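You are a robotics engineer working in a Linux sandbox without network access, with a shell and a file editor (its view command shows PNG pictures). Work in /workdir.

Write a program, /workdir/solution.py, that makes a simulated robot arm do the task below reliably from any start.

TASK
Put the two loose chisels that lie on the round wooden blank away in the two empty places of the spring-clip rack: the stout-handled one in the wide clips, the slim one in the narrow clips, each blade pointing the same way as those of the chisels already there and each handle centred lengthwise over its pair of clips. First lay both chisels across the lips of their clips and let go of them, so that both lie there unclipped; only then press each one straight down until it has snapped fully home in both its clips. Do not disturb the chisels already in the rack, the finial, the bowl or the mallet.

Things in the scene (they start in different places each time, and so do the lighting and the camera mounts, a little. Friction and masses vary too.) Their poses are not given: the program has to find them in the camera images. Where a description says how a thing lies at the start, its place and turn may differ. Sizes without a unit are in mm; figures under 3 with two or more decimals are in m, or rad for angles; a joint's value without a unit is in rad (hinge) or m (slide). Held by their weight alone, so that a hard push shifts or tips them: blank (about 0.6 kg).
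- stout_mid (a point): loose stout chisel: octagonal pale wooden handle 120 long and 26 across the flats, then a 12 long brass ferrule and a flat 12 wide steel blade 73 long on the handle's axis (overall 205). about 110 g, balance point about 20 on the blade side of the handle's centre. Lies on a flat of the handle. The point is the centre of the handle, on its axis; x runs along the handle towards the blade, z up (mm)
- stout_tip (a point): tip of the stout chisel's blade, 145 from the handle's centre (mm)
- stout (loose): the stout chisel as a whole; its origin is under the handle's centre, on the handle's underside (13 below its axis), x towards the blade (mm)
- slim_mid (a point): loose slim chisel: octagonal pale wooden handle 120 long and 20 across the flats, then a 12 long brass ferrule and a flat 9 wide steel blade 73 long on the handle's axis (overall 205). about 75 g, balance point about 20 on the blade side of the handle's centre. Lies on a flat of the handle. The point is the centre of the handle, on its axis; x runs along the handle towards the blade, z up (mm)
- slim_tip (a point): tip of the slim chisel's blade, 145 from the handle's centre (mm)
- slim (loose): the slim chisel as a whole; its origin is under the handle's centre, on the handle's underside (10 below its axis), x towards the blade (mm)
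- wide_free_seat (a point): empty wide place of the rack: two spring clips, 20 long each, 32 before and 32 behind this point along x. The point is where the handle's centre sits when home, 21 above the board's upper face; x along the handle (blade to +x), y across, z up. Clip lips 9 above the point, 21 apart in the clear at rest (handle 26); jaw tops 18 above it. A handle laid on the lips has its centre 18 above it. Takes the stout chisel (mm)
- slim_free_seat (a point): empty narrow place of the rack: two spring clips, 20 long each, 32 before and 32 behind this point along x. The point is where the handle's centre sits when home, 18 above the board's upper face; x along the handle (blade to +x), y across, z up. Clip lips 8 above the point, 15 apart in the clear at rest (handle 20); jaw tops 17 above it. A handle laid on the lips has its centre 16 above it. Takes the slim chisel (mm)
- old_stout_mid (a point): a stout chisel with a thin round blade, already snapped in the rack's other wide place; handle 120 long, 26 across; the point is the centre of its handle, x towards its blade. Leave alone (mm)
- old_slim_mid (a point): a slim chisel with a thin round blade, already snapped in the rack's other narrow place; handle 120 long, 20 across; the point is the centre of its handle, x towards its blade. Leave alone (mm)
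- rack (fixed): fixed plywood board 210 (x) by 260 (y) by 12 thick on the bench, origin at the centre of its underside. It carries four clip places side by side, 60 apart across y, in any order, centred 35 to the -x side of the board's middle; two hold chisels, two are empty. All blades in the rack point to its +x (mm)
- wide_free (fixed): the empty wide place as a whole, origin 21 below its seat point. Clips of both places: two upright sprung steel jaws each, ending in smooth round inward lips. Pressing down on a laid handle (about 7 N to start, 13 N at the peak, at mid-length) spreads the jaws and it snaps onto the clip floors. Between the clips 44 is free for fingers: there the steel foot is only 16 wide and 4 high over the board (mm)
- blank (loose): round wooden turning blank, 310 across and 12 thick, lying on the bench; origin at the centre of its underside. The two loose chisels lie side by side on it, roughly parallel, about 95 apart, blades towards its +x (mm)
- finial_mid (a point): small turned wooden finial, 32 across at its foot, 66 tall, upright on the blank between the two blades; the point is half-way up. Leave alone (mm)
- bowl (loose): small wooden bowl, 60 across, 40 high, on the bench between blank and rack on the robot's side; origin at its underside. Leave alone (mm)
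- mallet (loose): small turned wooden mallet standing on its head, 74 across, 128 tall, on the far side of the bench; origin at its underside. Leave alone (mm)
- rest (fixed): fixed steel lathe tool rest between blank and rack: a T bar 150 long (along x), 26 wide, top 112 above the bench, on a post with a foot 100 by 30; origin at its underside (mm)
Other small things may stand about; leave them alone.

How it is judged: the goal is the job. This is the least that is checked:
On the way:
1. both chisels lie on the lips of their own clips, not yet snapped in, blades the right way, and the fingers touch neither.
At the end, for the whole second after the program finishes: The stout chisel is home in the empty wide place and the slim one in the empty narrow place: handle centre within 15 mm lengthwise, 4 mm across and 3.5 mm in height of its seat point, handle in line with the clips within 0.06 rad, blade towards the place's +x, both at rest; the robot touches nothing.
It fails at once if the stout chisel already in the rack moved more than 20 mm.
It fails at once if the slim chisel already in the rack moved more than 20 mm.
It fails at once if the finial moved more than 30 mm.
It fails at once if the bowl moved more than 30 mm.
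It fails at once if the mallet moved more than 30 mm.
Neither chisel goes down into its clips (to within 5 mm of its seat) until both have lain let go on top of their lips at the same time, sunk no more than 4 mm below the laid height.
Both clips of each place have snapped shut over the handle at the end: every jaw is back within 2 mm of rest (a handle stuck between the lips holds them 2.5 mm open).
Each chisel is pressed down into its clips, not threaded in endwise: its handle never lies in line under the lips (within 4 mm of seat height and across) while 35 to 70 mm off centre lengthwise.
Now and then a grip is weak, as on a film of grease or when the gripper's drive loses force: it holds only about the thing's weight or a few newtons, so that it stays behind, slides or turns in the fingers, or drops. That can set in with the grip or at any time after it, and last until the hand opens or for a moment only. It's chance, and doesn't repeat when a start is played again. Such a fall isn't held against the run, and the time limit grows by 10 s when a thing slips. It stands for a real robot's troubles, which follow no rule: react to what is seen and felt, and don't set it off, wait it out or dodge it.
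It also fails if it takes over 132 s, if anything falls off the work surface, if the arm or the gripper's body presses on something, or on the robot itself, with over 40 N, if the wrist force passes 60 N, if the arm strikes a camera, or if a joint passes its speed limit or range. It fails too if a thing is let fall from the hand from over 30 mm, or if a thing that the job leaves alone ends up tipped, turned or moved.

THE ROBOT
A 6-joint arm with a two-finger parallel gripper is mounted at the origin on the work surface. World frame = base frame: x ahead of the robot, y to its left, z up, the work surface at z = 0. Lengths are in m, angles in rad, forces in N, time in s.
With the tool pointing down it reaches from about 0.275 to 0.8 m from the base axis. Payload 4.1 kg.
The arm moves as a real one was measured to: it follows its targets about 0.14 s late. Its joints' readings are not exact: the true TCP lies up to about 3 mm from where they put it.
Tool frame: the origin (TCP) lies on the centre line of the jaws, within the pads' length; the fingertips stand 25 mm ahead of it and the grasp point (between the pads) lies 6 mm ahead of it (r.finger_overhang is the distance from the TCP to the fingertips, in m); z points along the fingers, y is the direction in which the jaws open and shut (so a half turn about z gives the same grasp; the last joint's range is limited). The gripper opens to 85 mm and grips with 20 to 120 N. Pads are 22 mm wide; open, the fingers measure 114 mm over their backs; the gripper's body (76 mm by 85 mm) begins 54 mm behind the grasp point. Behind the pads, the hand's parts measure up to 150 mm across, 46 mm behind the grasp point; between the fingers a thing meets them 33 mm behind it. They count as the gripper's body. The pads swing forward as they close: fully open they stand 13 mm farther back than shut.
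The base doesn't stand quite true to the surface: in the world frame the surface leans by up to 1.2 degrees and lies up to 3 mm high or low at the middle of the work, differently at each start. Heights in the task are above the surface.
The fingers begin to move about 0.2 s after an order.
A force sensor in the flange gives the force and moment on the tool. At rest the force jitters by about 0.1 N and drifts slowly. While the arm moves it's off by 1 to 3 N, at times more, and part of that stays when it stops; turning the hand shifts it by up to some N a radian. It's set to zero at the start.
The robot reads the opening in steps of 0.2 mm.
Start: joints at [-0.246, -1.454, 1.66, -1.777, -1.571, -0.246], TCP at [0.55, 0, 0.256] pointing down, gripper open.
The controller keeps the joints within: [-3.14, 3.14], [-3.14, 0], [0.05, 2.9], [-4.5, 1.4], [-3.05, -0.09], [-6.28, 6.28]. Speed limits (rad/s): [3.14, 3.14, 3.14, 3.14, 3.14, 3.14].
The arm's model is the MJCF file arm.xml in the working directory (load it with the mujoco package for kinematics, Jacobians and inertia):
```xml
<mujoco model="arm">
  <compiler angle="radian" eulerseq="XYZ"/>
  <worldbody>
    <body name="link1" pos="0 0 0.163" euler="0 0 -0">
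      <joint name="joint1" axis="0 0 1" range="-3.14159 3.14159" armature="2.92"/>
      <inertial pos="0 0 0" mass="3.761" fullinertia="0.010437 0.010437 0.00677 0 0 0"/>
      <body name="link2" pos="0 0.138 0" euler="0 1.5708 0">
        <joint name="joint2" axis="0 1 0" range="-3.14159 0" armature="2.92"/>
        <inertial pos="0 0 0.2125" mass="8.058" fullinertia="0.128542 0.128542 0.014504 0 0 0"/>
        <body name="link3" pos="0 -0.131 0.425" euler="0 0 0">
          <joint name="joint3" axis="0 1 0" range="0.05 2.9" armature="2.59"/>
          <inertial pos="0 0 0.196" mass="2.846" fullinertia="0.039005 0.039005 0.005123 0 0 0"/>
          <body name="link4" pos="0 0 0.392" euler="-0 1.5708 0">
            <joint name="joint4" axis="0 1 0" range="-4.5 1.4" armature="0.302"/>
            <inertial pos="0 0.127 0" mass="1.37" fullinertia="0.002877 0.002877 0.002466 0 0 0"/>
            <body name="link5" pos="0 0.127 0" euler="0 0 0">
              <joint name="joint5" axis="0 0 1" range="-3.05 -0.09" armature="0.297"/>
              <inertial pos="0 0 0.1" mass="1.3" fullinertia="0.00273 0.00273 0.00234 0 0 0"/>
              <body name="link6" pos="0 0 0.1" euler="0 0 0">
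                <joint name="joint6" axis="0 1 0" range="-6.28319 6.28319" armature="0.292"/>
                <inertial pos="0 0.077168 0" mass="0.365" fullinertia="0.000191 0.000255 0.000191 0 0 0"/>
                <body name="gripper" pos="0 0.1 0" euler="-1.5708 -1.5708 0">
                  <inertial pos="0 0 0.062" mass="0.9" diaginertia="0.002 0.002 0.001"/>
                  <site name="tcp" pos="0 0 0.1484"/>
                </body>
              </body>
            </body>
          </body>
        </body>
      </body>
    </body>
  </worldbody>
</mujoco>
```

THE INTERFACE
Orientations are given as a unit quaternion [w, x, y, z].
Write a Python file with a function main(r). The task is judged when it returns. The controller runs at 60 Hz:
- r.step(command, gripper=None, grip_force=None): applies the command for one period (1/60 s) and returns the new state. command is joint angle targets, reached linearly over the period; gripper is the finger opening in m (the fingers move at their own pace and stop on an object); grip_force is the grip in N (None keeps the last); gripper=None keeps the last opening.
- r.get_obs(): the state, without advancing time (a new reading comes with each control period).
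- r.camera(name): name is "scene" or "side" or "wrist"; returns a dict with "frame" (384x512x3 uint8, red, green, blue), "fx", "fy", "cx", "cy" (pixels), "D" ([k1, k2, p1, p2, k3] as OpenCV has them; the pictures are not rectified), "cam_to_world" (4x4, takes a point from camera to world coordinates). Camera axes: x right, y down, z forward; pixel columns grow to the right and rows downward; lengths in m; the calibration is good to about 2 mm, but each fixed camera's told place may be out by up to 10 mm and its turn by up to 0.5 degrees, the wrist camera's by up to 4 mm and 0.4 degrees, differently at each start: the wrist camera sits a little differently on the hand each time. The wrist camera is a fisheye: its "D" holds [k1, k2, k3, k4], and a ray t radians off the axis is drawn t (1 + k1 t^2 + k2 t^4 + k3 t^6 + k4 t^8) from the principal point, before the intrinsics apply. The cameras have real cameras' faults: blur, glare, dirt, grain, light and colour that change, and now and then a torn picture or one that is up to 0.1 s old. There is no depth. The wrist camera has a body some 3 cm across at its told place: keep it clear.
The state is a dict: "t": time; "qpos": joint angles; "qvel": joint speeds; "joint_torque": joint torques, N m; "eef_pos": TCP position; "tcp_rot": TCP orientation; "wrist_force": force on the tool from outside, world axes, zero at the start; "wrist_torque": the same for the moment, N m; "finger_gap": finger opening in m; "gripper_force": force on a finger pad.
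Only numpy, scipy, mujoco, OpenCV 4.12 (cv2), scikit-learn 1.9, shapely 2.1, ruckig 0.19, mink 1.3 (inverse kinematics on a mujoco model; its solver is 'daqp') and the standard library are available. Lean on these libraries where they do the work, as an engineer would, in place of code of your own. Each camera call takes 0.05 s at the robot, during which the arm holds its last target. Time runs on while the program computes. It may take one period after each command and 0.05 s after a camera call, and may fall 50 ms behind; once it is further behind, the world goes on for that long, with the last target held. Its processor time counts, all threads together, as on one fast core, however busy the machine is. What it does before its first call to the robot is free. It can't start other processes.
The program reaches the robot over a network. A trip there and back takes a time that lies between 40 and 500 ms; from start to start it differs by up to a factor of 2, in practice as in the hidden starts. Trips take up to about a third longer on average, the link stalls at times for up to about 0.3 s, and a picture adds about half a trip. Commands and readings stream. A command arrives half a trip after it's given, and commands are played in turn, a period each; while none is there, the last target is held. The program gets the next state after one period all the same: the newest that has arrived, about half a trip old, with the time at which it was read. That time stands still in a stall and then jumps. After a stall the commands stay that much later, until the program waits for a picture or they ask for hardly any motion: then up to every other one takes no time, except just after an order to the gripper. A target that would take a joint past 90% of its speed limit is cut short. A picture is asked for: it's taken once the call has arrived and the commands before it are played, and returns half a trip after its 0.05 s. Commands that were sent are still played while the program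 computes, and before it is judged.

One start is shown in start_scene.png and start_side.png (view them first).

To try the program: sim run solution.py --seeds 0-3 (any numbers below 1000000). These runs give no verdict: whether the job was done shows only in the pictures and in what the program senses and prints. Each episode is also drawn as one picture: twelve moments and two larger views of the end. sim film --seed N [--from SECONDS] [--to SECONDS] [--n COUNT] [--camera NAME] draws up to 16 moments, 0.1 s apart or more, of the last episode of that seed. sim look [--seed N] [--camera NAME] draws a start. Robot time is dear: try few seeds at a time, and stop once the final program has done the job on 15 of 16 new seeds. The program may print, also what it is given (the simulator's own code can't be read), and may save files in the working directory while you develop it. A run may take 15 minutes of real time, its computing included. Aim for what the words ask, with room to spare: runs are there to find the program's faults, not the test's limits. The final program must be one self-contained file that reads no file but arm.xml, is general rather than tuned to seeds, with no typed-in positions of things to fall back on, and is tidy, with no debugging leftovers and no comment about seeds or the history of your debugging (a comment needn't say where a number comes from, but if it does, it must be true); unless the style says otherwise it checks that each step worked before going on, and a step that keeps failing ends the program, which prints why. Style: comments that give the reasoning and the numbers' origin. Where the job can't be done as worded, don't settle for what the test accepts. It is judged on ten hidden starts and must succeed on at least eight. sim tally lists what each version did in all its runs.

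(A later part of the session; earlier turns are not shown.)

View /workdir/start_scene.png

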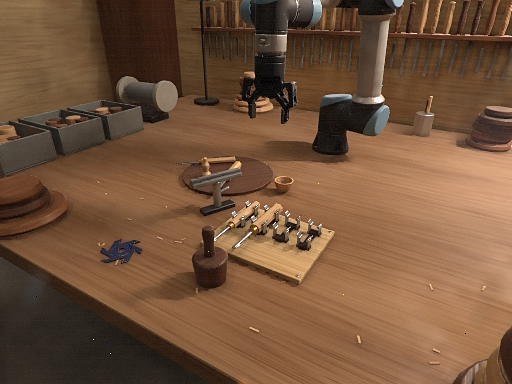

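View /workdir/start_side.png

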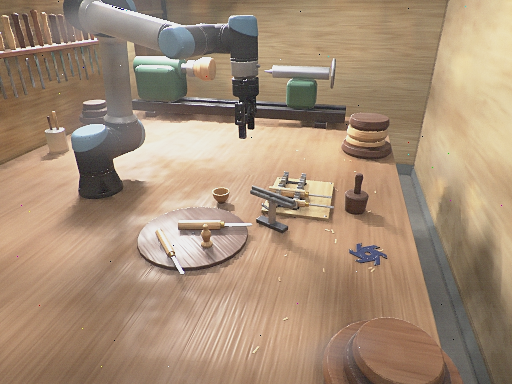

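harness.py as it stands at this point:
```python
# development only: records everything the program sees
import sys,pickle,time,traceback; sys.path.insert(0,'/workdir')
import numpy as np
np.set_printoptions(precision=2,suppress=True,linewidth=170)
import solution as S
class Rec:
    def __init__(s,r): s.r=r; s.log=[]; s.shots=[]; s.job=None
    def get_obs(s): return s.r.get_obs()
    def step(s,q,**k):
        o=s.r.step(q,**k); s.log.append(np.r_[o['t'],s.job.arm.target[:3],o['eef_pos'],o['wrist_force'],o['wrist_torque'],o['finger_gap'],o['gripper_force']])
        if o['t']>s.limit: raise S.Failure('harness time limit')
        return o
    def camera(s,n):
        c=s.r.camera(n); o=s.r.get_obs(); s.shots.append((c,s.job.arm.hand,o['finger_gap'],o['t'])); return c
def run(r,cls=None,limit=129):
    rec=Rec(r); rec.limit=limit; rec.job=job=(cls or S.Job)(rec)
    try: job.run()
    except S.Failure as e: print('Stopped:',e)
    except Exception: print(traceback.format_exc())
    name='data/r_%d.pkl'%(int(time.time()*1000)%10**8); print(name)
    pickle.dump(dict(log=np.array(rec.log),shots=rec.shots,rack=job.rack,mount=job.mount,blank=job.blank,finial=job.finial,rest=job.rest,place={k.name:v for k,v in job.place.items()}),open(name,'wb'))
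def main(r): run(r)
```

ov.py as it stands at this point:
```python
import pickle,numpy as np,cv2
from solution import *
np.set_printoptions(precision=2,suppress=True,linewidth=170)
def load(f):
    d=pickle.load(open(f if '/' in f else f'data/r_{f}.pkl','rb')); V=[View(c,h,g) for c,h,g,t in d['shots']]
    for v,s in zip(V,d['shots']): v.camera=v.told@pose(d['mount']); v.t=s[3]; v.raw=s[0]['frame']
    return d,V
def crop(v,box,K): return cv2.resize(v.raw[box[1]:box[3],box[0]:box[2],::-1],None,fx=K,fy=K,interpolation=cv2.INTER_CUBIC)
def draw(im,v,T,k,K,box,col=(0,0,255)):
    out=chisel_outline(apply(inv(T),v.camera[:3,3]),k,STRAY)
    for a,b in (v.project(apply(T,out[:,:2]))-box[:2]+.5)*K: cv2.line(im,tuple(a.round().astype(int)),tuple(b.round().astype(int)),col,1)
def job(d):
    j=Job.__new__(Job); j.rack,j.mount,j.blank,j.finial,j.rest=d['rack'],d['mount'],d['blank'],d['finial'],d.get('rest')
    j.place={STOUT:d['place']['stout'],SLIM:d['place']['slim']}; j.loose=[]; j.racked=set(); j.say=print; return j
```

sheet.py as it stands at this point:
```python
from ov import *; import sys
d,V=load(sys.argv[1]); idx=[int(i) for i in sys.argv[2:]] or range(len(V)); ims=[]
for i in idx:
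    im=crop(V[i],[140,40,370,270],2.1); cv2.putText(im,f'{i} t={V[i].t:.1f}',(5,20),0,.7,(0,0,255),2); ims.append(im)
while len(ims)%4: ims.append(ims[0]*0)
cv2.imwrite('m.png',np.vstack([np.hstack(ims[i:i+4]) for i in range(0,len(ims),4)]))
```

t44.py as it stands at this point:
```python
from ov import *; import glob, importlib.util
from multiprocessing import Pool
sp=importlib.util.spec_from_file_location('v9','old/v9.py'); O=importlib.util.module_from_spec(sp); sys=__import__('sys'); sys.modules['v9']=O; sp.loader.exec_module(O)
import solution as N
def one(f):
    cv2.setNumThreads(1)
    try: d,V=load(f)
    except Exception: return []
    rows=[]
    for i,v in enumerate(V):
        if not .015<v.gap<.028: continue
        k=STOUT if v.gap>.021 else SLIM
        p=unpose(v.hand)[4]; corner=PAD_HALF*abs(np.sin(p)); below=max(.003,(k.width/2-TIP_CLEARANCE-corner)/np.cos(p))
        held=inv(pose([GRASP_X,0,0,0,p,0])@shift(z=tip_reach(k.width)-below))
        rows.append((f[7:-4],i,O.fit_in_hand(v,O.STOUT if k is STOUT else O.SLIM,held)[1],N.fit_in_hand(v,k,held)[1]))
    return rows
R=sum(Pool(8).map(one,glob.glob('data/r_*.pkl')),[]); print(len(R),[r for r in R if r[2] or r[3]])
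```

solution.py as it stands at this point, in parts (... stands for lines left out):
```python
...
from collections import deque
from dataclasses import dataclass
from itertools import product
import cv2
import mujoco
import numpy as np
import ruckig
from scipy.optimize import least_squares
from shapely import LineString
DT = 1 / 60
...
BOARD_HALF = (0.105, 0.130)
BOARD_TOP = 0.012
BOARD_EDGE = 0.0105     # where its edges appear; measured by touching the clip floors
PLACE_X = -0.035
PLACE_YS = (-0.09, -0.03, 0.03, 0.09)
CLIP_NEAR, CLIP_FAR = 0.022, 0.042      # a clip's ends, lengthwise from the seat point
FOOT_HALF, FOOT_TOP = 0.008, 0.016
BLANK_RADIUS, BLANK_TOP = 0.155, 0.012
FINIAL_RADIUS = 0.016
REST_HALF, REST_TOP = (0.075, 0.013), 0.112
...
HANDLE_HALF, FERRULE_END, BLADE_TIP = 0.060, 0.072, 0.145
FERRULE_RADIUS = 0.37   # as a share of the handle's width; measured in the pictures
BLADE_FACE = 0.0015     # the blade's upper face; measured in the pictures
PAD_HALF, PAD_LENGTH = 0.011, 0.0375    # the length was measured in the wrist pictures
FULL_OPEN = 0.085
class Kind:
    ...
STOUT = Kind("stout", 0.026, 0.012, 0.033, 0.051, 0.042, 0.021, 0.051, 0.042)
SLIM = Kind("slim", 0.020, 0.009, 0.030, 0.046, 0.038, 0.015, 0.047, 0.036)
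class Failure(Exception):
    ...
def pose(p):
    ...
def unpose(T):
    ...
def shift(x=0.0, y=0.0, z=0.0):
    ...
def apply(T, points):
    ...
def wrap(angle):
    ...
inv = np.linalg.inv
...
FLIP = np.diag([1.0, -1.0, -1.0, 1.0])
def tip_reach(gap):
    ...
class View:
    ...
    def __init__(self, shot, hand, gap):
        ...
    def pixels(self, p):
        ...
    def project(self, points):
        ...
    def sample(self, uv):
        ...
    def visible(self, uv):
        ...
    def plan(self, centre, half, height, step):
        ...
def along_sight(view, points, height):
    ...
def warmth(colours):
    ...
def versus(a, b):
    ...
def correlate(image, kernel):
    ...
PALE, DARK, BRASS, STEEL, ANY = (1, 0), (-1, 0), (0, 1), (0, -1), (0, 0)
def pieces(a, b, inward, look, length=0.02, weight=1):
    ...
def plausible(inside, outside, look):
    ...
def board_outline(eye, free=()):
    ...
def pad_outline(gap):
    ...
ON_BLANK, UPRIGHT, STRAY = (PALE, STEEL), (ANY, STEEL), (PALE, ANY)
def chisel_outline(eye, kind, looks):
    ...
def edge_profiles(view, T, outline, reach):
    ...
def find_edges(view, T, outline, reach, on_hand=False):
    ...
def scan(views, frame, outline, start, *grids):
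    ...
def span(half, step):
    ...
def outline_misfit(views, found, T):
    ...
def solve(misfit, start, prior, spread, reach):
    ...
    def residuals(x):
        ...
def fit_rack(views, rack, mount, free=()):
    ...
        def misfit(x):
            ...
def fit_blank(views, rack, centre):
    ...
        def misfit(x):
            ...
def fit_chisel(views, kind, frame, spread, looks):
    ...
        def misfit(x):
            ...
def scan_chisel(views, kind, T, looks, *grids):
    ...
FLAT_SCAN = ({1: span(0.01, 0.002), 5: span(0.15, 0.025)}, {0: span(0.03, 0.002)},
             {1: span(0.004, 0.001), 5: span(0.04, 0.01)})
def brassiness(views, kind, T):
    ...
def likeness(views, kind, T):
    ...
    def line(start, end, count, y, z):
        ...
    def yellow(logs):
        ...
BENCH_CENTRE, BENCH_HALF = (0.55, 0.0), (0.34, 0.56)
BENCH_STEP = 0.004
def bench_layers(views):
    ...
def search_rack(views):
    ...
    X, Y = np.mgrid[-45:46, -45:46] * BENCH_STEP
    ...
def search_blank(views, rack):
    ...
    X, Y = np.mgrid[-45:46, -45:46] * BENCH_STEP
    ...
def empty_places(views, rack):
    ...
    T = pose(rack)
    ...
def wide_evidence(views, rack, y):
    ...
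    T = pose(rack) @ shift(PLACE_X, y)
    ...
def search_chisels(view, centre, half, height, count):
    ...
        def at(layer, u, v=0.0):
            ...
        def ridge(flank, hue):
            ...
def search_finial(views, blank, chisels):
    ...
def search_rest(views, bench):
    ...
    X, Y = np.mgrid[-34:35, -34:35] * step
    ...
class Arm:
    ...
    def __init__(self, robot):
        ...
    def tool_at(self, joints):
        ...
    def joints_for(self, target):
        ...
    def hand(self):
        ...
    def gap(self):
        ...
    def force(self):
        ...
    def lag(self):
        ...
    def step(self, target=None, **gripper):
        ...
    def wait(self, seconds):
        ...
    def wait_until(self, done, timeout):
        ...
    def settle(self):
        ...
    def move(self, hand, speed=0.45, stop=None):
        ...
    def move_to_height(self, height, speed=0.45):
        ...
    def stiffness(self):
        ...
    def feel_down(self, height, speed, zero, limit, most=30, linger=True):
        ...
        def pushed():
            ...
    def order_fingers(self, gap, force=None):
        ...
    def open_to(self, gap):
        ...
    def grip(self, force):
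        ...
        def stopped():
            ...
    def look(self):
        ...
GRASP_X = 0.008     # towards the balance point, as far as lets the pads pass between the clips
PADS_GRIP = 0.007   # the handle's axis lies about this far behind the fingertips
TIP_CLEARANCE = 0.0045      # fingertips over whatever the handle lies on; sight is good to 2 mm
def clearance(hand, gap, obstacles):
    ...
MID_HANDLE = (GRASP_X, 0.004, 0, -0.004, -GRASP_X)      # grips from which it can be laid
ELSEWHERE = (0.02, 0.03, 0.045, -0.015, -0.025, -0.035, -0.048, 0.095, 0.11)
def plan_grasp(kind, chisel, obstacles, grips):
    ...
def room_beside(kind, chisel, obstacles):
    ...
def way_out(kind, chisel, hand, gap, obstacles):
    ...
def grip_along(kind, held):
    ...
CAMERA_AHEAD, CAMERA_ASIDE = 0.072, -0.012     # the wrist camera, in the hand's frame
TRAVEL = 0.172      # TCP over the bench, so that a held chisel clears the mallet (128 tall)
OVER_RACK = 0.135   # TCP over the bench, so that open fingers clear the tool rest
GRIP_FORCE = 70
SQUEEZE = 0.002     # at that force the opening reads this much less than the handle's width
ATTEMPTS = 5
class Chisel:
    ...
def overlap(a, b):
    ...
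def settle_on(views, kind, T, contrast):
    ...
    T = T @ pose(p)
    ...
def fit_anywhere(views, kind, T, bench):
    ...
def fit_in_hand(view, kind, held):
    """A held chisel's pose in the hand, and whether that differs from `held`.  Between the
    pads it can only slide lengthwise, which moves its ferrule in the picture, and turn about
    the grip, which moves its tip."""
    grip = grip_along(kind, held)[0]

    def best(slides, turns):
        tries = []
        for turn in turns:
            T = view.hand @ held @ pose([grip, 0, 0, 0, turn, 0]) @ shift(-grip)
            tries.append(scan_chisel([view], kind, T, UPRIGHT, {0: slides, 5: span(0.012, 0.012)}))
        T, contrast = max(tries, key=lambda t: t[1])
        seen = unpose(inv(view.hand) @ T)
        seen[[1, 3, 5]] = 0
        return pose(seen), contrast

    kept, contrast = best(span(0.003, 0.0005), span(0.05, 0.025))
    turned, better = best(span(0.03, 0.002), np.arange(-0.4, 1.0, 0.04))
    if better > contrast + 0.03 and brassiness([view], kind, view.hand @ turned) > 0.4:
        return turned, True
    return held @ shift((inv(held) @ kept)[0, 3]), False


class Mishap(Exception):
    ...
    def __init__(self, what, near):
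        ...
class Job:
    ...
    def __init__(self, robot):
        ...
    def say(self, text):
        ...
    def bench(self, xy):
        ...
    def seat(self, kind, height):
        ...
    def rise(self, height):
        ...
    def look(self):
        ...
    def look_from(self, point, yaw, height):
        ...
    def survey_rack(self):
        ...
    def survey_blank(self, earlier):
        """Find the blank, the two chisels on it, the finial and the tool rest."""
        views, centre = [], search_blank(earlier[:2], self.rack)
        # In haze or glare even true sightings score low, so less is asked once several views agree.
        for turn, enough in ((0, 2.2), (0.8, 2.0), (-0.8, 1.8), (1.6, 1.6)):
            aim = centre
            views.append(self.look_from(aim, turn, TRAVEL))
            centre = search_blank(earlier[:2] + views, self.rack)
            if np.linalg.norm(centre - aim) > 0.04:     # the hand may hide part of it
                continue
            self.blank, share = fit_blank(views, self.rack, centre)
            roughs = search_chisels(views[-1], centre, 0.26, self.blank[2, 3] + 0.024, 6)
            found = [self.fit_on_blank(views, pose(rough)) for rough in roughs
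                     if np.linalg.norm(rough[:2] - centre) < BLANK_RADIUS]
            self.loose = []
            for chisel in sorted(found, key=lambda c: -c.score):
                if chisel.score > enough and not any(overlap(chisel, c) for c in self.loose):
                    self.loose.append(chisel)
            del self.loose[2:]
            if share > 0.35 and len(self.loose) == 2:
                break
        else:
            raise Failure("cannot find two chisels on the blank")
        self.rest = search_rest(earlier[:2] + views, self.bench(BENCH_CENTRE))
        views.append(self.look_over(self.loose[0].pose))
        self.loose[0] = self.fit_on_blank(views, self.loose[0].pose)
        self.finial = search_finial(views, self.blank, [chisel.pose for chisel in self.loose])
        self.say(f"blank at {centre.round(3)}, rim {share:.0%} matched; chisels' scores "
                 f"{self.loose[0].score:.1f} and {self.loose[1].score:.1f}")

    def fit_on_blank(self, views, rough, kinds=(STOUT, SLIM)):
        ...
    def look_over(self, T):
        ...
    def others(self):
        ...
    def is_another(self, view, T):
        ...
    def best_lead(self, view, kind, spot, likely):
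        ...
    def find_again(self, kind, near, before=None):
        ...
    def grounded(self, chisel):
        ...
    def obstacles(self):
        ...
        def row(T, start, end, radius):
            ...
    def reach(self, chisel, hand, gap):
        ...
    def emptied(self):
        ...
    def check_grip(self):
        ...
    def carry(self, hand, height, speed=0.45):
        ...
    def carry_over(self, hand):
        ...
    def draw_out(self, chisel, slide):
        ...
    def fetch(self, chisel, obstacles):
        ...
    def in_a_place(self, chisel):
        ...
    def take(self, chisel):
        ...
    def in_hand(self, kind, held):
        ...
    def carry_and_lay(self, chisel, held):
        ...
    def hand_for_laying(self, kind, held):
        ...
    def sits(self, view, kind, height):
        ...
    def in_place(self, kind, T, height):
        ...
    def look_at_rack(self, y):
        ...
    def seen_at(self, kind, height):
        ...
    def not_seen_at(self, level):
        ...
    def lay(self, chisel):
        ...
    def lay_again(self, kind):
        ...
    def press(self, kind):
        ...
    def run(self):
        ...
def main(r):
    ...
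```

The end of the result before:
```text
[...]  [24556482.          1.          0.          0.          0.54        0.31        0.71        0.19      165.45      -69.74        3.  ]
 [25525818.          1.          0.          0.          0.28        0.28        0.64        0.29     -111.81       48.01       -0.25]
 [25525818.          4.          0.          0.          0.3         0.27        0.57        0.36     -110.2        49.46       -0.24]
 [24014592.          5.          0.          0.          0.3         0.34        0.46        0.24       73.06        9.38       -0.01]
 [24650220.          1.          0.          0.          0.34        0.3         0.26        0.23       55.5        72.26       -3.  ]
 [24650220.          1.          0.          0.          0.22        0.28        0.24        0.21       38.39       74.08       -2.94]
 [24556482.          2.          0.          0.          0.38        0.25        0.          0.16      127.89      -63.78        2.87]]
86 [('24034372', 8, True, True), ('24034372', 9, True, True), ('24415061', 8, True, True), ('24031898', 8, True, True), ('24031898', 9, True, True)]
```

```bash
cd /workdir && cat > /tmp/ed.py <<'EOF'
s=open('solution.py').read()
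def rep(a,b):
    global s
    assert s.count(a)==1,(s.count(a),a)
    s=s.replace(a,b)
rep('''        views, centre = [], search_blank(earlier[:2], self.rack)
''','''        views, found, centre = [], [], search_blank(earlier[:2], self.rack)
''')
rep('''            found = [self.fit_on_blank(views, pose(rough)) for rough in roughs
                     if np.linalg.norm(rough[:2] - centre) < BLANK_RADIUS]
            self.loose = []
            for chisel in sorted(found, key=lambda c: -c.score):
''','''            # The best sightings so far stay in the running, in case this view misses them.
            leads = [pose(rough) for rough in roughs] + [chisel.pose for chisel in found[:4]]
            found = sorted((self.fit_on_blank(views, T) for T in leads
                            if np.linalg.norm(T[:2, 3] - centre) < BLANK_RADIUS),
                           key=lambda chisel: -chisel.score)
            self.loose = []
            for chisel in found:
''')
open('solution.py','w').write(s)
EOF
python3 /tmp/ed.py; sim run solution.py --seeds 403 && sim run solution.py --seeds 410-414
```

```text
seed 403: ran (81.42 s, 2.81 s of it while the program computed)
  peaks (forces smoothed over 0.04 s; joint_speed as a share of its limit): {'wrist_N': 31.36, 'joint_speed': 0.74}
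  printed:
      7.8 s  rack at [ 0.456 -0.334], outline 92% matched; wide place -0.03, narrow +0.09 (margin 1.11)
     17.4 s  blank at [0.458 0.256], rim 72% matched; chisels' scores 2.7 and 2.2
     22.8 s  holding the stout chisel (44 mm of room)
     35.7 s  stout chisel seen [ 1.  -0.4  0.3] mm, pitch +0.010 and yaw +0.004 from its place
     35.7 s  the stout chisel lies on its lips
     43.8 s  holding the slim chisel (15 mm of room)
     57.2 s  slim chisel seen [1.4 0.3 0.2] mm, pitch +0.004 and yaw -0.002 from its place
     57.2 s  the slim chisel lies on its lips
     58.5 s  stout chisel seen [ 1.3 -0.5 -0. ] mm, pitch +0.014 and yaw +0.001 from its place
     58.5 s  slim chisel seen [ 1.4  0.5 -0.4] mm, pitch +0.029 and yaw +0.001 from its place
     68.2 s  stout chisel pressed; firm stop +0.5 mm from home
     77.9 s  slim chisel pressed; firm stop +0.2 mm from home
     79.8 s  stout chisel seen [ 1.2 -0.2 -0.1] mm, pitch +0.010 and yaw -0.002 from its place
     79.8 s  slim chisel seen [1.5 0.6 0.2] mm, pitch +0.013 and yaw +0.005 from its place
     79.8 s  both chisels are home
seed 403 drawn, picture: /workdir/pics/film_40_403.png
1 run
seed 410: ran (73.08 s, 1.68 s of it while the program computed)
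  peaks (forces smoothed over 0.04 s; joint_speed as a share of its limit): {'wrist_N': 29.02, 'joint_speed': 0.78}
  printed:
      6.9 s  rack at [0.509 0.129], outline 98% matched; wide place +0.09, narrow -0.03 (margin 1.09)
     11.8 s  blank at [ 0.522 -0.216], rim 80% matched; chisels' scores 2.7 and 2.5
     16.2 s  holding the stout chisel (18 mm of room)
     28.5 s  stout chisel seen [ 1.  -0.   0.1] mm, pitch +0.019 and yaw +0.003 from its place
     28.5 s  the stout chisel lies on its lips
     36.9 s  holding the slim chisel (57 mm of room)
     50.6 s  slim chisel seen [ 1.2 -0.3  0.3] mm, pitch -0.010 and yaw +0.008 from its place
     50.6 s  the slim chisel lies on its lips
     51.6 s  stout chisel seen [1.2 0.  0.1] mm, pitch +0.019 and yaw +0.001 from its place
     51.6 s  slim chisel seen [ 1.2 -0.5 -0.1] mm, pitch -0.001 and yaw +0.005 from its place
     60.9 s  stout chisel pressed; firm stop +0.0 mm from home
     69.8 s  slim chisel pressed; firm stop +0.1 mm from home
     71.5 s  stout chisel seen [ 1.3  1.  -0.6] mm, pitch +0.023 and yaw +0.001 from its place
     71.5 s  slim chisel seen [ 2.  -0.3  0.7] mm, pitch -0.001 and yaw +0.008 from its place
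     71.5 s  both chisels are home
seed 411: ran (89.73 s, 3.17 s of it while the program computed)
  peaks (forces smoothed over 0.04 s; joint_speed as a share of its limit): {'wrist_N': 25.17, 'joint_speed': 0.71}
  printed:
      6.9 s  rack at [ 0.671 -0.191], outline 95% matched; wide place +0.09, narrow -0.03 (margin 1.14)
     12.3 s  blank at [0.522 0.252], rim 64% matched; chisels' scores 2.8 and 2.6
     16.7 s  holding the slim chisel (69 mm of room)
     20.8 s  it has slid 10 mm and turned -0.36 rad
     29.0 s  slim chisel: it does not lie on its lips
     33.1 s  slim chisel sighted at [ 0.624 -0.224  0.045], score 2.5
     33.1 s  slim chisel seen [-15.2   2.3   1. ] mm, pitch -0.005 and yaw -0.019 from its place
     40.5 s  holding the slim chisel (3 mm of room)
     50.7 s  slim chisel seen [-1.5  0.   0.2] mm, pitch -0.001 and yaw +0.002 from its place
     50.7 s  the slim chisel lies on its lips
     57.7 s  holding the stout chisel (76 mm of room)
     68.2 s  stout chisel seen [-0.4  0.5 -0.1] mm, pitch +0.003 and yaw -0.001 from its place
     68.2 s  the stout chisel lies on its lips
     69.2 s  stout chisel seen [-0.7  0.3  0.1] mm, pitch +0.002 and yaw -0.001 from its place
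     69.2 s  slim chisel seen [-1.2 -0.1  0.3] mm, pitch +0.000 and yaw +0.004 from its place
     78.1 s  stout chisel pressed; firm stop +0.5 mm from home
     86.5 s  slim chisel pressed; firm stop +0.6 mm from home
     88.2 s  stout chisel seen [-0.6 -1.4 -0.5] mm, pitch -0.002 and yaw +0.015 from its place
     88.2 s  slim chisel seen [-1.  -0.3  0.5] mm, pitch +0.012 and yaw +0.007 from its place
     88.2 s  both chisels are home
seed 412: ran (70.12 s, 1.7 s of it while the program computed)
  peaks (forces smoothed over 0.04 s; joint_speed as a share of its limit): {'wrist_N': 25.87, 'joint_speed': 0.61}
  printed:
      6.9 s  rack at [0.67 0.13], outline 97% matched; wide place -0.09, narrow +0.03 (margin 1.12)
     12.5 s  blank at [ 0.426 -0.272], rim 82% matched; chisels' scores 2.7 and 2.7
     17.2 s  holding the slim chisel (26 mm of room)
     29.0 s  slim chisel seen [ 0.4 -0.   0.2] mm, pitch +0.001 and yaw -0.011 from its place
     29.0 s  the slim chisel lies on its lips
     36.4 s  holding the stout chisel (63 mm of room)
     48.5 s  stout chisel seen [ 0.7 -0.2 -0.2] mm, pitch +0.013 and yaw -0.002 from its place
     48.5 s  the stout chisel lies on its lips
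     49.6 s  stout chisel seen [ 0.9 -0.2 -0.1] mm, pitch +0.009 and yaw -0.001 from its place
     49.6 s  slim chisel seen [0.1 0.1 0.3] mm, pitch -0.001 and yaw -0.013 from its place
     58.4 s  stout chisel pressed; firm stop +0.7 mm from home
     66.8 s  slim chisel pressed; firm stop +0.3 mm from home
     68.6 s  stout chisel seen [-0.8  0.  -0.6] mm, pitch +0.012 and yaw -0.003 from its place
     68.6 s  slim chisel seen [ 0.8 -0.2 -0.1] mm, pitch +0.010 and yaw -0.010 from its place
     68.6 s  both chisels are home
seed 413: ran (78.57 s, 1.68 s of it while the program computed)
  peaks (forces smoothed over 0.04 s; joint_speed as a share of its limit): {'wrist_N': 32.04, 'joint_speed': 0.6}
  printed:
      7.9 s  rack at [0.452 0.269], outline 95% matched; wide place +0.09, narrow -0.09 (margin 1.11)
     13.7 s  blank at [ 0.522 -0.188], rim 64% matched; chisels' scores 2.7 and 2.7
     18.9 s  holding the stout chisel (43 mm of room)
     31.3 s  stout chisel seen [0.3 0.6 1.3] mm, pitch +0.009 and yaw -0.004 from its place
     31.3 s  the stout chisel lies on its lips
     39.7 s  holding the slim chisel (44 mm of room)
     52.5 s  slim chisel seen [ 2.4 -0.1 -0.5] mm, pitch +0.008 and yaw +0.009 from its place
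     52.5 s  the slim chisel lies on its lips
     54.0 s  stout chisel seen [ 1.4  0.1 -0.5] mm, pitch +0.009 and yaw +0.004 from its place
     54.0 s  slim chisel seen [ 3.4  0.9 -1.2] mm, pitch -0.004 and yaw -0.002 from its place
     64.2 s  stout chisel pressed; firm stop +0.3 mm from home
     74.8 s  slim chisel pressed; firm stop +0.6 mm from home
     76.9 s  stout chisel seen [ 1.4 -0.2 -1.6] mm, pitch +0.007 and yaw +0.009 from its place
     76.9 s  slim chisel seen [-0.7  1.7  0.2] mm, pitch +0.004 and yaw -0.013 from its place
     76.9 s  both chisels are home
seed 414: ran (72.03 s, 1.62 s of it while the program computed)
  peaks (forces smoothed over 0.04 s; joint_speed as a share of its limit): {'wrist_N': 29.22, 'joint_speed': 0.62}
  printed:
      7.7 s  rack at [0.425 0.322], outline 95% matched; wide place +0.03, narrow +0.09 (margin 0.94)
     13.1 s  blank at [ 0.478 -0.2  ], rim 55% matched; chisels' scores 2.6 and 2.6
     18.3 s  holding the stout chisel (31 mm of room)
     29.1 s  stout chisel seen [ 1.1  0.4 -0.3] mm, pitch +0.004 and yaw -0.007 from its place
     29.1 s  the stout chisel lies on its lips
     37.2 s  holding the slim chisel (65 mm of room)
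     48.0 s  slim chisel seen [ 1.3  0.5 -1. ] mm, pitch -0.006 and yaw -0.010 from its place
     48.0 s  the slim chisel lies on its lips
     49.3 s  stout chisel seen [0.9 0.2 0.4] mm, pitch +0.002 and yaw -0.000 from its place
     49.3 s  slim chisel seen [ 1.5  0.9 -1.4] mm, pitch +0.010 and yaw -0.003 from its place
     59.4 s  stout chisel pressed; firm stop -0.2 mm from home
     68.6 s  slim chisel pressed; firm stop -0.3 mm from home
     70.4 s  stout chisel seen [ 0.7 -0.1 -1. ] mm, pitch +0.001 and yaw -0.002 from its place
     70.4 s  slim chisel seen [ 0.3  0.9 -1.1] mm, pitch -0.002 and yaw -0.010 from its place
     70.4 s  both chisels are home
seed 410 drawn, picture: /workdir/pics/film_45_410.png
seed 411 drawn, picture: /workdir/pics/film_45_411.png
seed 412 drawn, picture: /workdir/pics/film_45_412.png
seed 413 drawn, picture: /workdir/pics/film_45_413.png
seed 414 drawn, picture: /workdir/pics/film_45_414.png
5 run
```

```bash
cd /workdir && sim film --seed 411 --from 17 --to 28 --n 12 --camera wrist; cat > dev_hand.py <<'EOF'
import sys; sys.path.insert(0,'/workdir')
from harness import *
class J(S.Job):
    n=0
    def in_hand(s,k,held):
        print('held',S.unpose(held).tolist()); out=super().in_hand(k,held); s.n+=1
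        if s.n==2: raise S.Failure('enough')
        return out
def main(r): run(r,J)
EOF
cp pics/$(ls -t pics | head -1) /tmp/f411.png; sim run dev_hand.py --seeds 411
```

View /tmp/f411.png

```text
picture: /workdir/pics/part_3_411.png
seed 411: ran (22.29 s, 1.53 s of it while the program computed)
  peaks (forces smoothed over 0.04 s; joint_speed as a share of its limit): {'wrist_N': 4.37, 'joint_speed': 0.71}
  printed:
      6.8 s  rack at [ 0.67 -0.19], outline 95% matched; wide place +0.09, narrow -0.03 (margin 1.13)
     12.3 s  blank at [0.52 0.25], rim 64% matched; chisels' scores 2.8 and 2.6
     16.7 s  holding the slim chisel (69 mm of room)
    held [-0.008000000000000063, 0.0, -0.019638991968816466, 0.0, 6.368054338608016e-19, 0.0]
    held [-0.007497656372067896, 0.0, -0.019638991968816466, 0.0, 6.368054338608016e-19, 0.0]
     20.8 s  it has slid 4 mm and turned -0.08 rad
    Stopped: enough
    data/r_25992950.pkl
seed 411 drawn, picture: /workdir/pics/film_46_411.png
1 run
```

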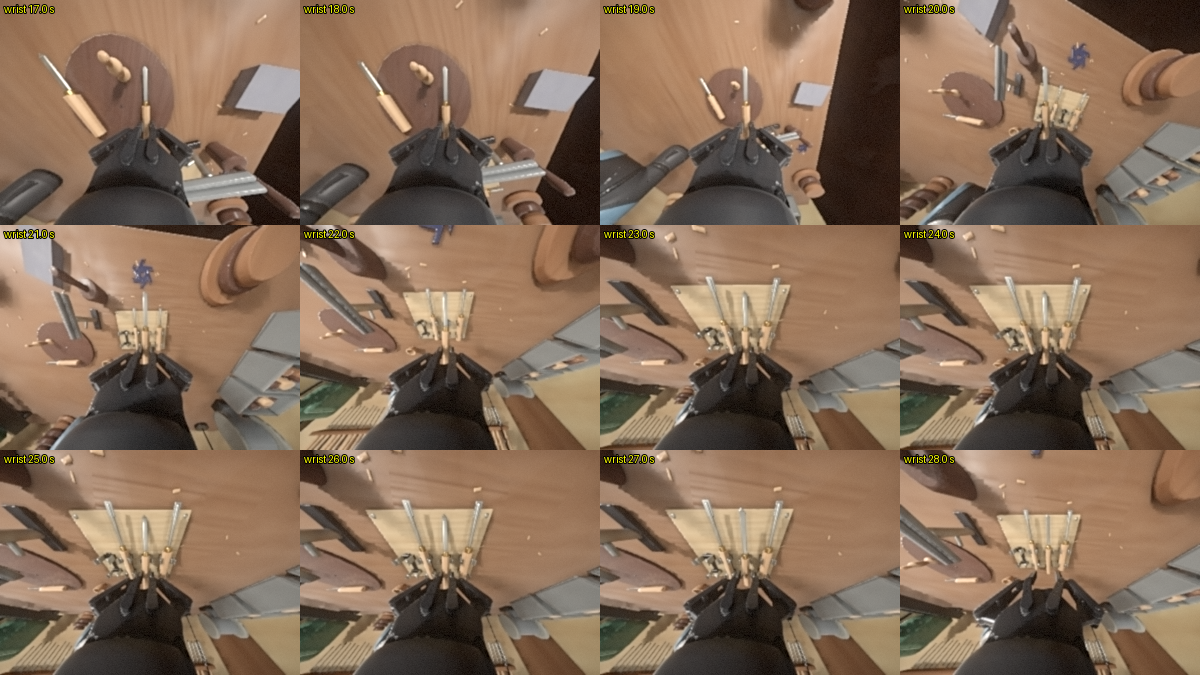

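```bash
cd /workdir && cat > t45.py <<'EOF'
from ov import *
d,V=load('25992950'); held=pose([-.0075,0,-.01964,0,0,0]); k=SLIM; ims=[]
for v in V[-2:]:
    grip=grip_along(k,held)[0]
    for turn in np.arange(-.4,1,.08):
        T=v.hand@held@pose([grip,0,0,0,turn,0])@shift(-grip)
        T2,c=scan_chisel([v],k,T,UPRIGHT,{0:span(.03,.001),5:span(.012,.012)})
        print(round(turn,2),round(c,3),round(1000*(inv(T)@T2)[0,3]),round(brassiness([v],k,T2),2))
    box=np.array([190,80,310,260]); im=crop(v,box,5); im2=im.copy(); draw(im,v,v.hand@held,k,5,box); ims+=[im,im2]
cv2.imwrite('m.png',np.hstack(ims))
EOF
python3 t45.py
```

View /workdir/m.png

```text
-0.4 0.392 11 1.0
-0.32 0.482 7 1.0
-0.24 0.525 5 1.0
-0.16 0.49 5 1.0
-0.08 0.479 3 1.0
0.0 0.579 0 1.0
0.08 0.528 1 1.0
0.16 0.435 -2 1.0
0.24 0.437 -3 1.0
0.32 0.466 -3 1.0
0.4 0.446 -2 1.0
0.48 0.446 -2 1.0
0.56 0.431 0 1.0
0.64 0.411 1 1.0
0.72 0.383 5 1.0
0.8 0.354 7 1.0
0.88 0.337 8 1.0
0.96 0.293 14 0.8
-0.4 0.438 11 1.0
-0.32 0.492 10 1.0
-0.24 0.378 16 0.35
-0.16 0.422 2 1.0
-0.08 0.51 3 1.0
0.0 0.382 -1 1.0
0.08 0.479 -1 1.0
0.16 0.467 0 1.0
0.24 0.378 -1 1.0
0.32 0.36 -1 1.0
0.4 0.357 -1 1.0
0.48 0.335 0 1.0
0.56 0.329 -1 1.0
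0.64 0.283 3 1.0
0.72 0.32 3 1.0
0.8 0.28 7 1.0
0.88 0.213 10 1.0
0.96 0.21 28 1.0
```

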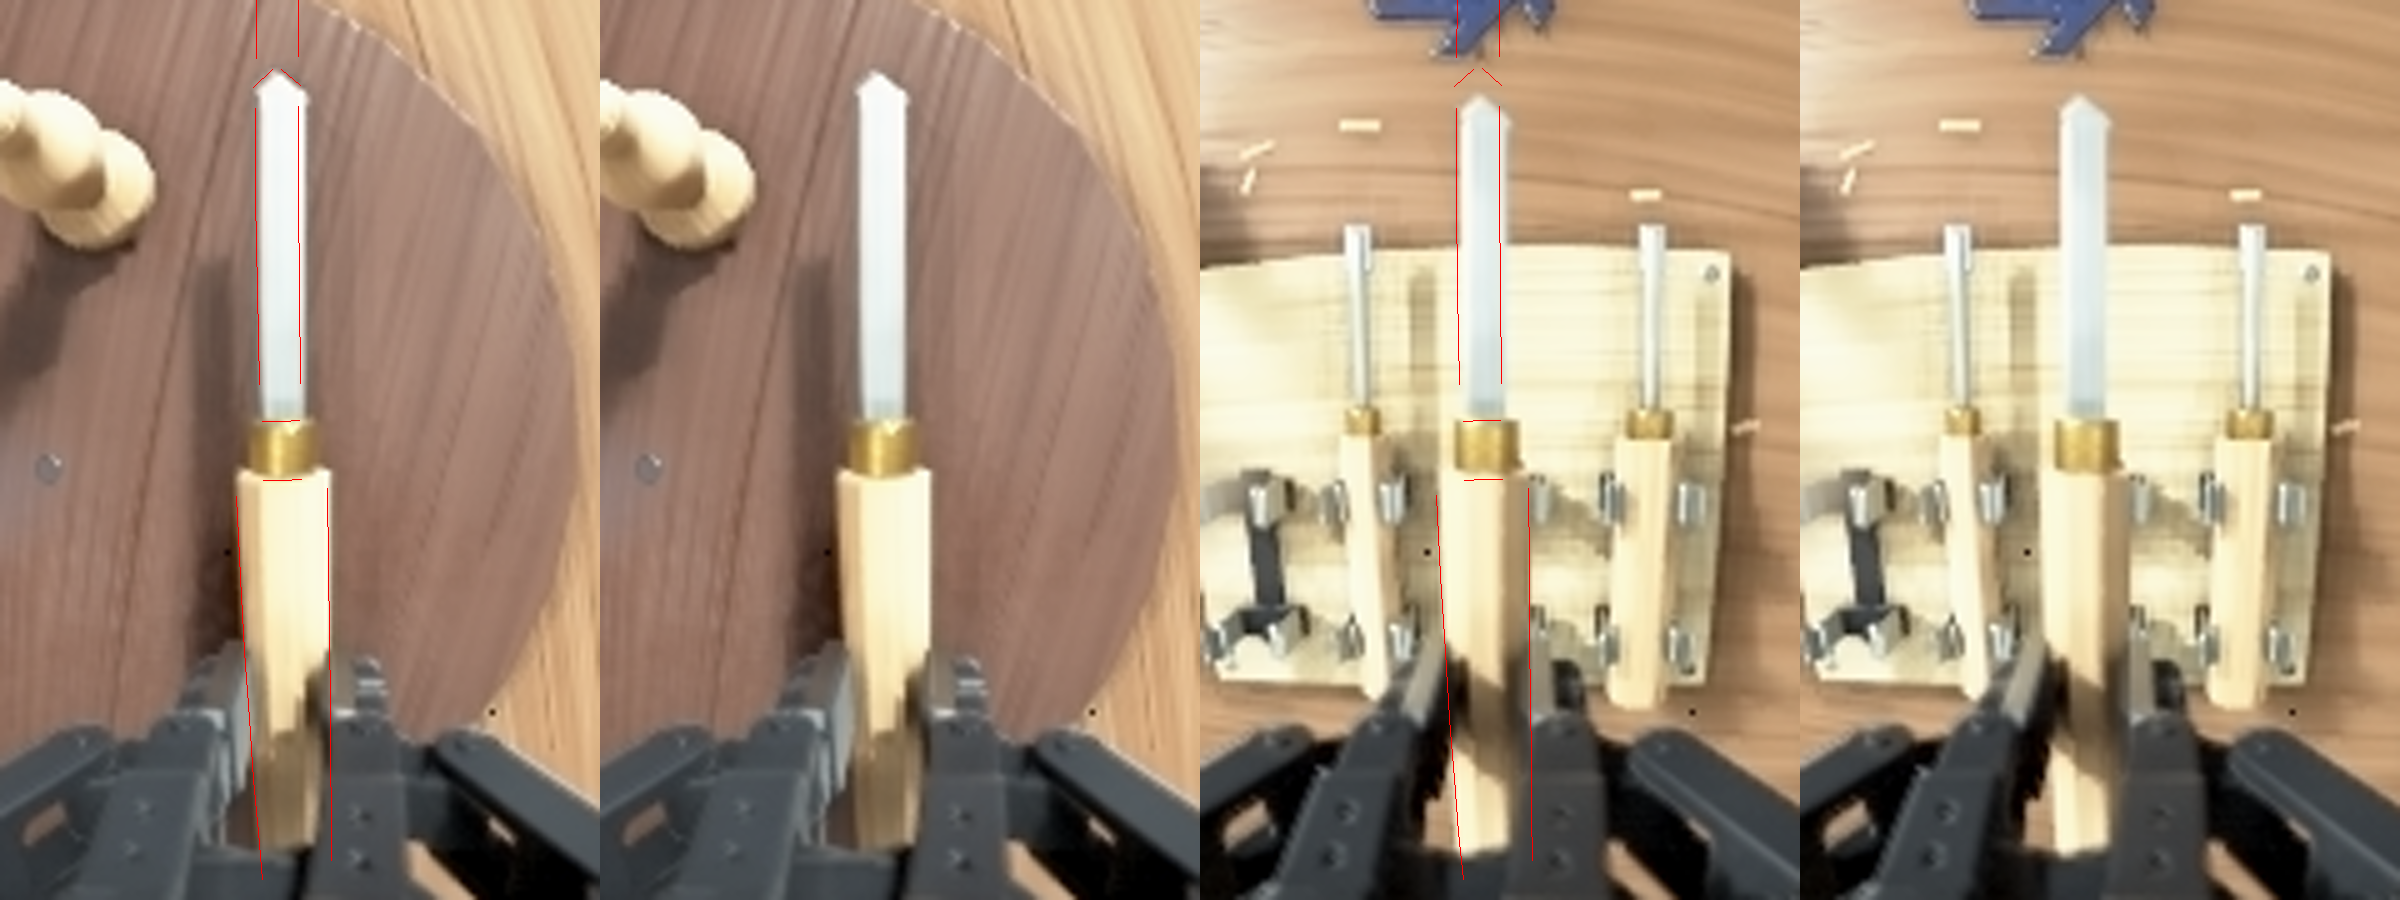

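```bash
cd /workdir && cat > /tmp/ed.py <<'EOF'
s=open('solution.py').read()
def rep(a,b):
    global s
    assert s.count(a)==1,(s.count(a),a)
    s=s.replace(a,b)
rep('''    the grip, which moves its tip."""''','''    the grip, which moves its tip.  The grip is behind the balance point, so it turns blade down."""''')
rep('''best(span(0.03, 0.002), np.arange(-0.4, 1.0, 0.04))''','''best(span(0.03, 0.002), np.arange(0, 1.0, 0.03))''')
open('solution.py','w').write(s)
EOF
python3 /tmp/ed.py; awk 'length>100{print FNR}' solution.py; sed -i 's/N.fit_in_hand(v,k,held)\[1\]))/*(lambda r:(r[1],unpose(inv(held)@r[0])[[0,4]].round(3).tolist()))(N.fit_in_hand(v,k,held))))/' t44.py; OMP_NUM_THREADS=1 python3 t44.py; python3 sheet.py 24034372 8 9 ; cp m.png m1.png;  python3 sheet.py 24415061 7 8 9; python3 -c "
import cv2,numpy as np; cv2.imwrite('m.png',np.vstack([cv2.imread('m1.png'),cv2.imread('m.png')]))"
```

View /workdir/m.png

```text
88 [('24034372', 8, True, True, [0.008, 0.03]), ('24034372', 9, True, True, [0.008, 0.0]), ('25992950', 7, True, False, [-0.0, -0.0]), ('24415061', 8, True, False, [-0.003, -0.0]), ('24031898', 8, True, True, [0.014, -0.0]), ('24031898', 9, True, True, [0.014, 0.03])]
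```

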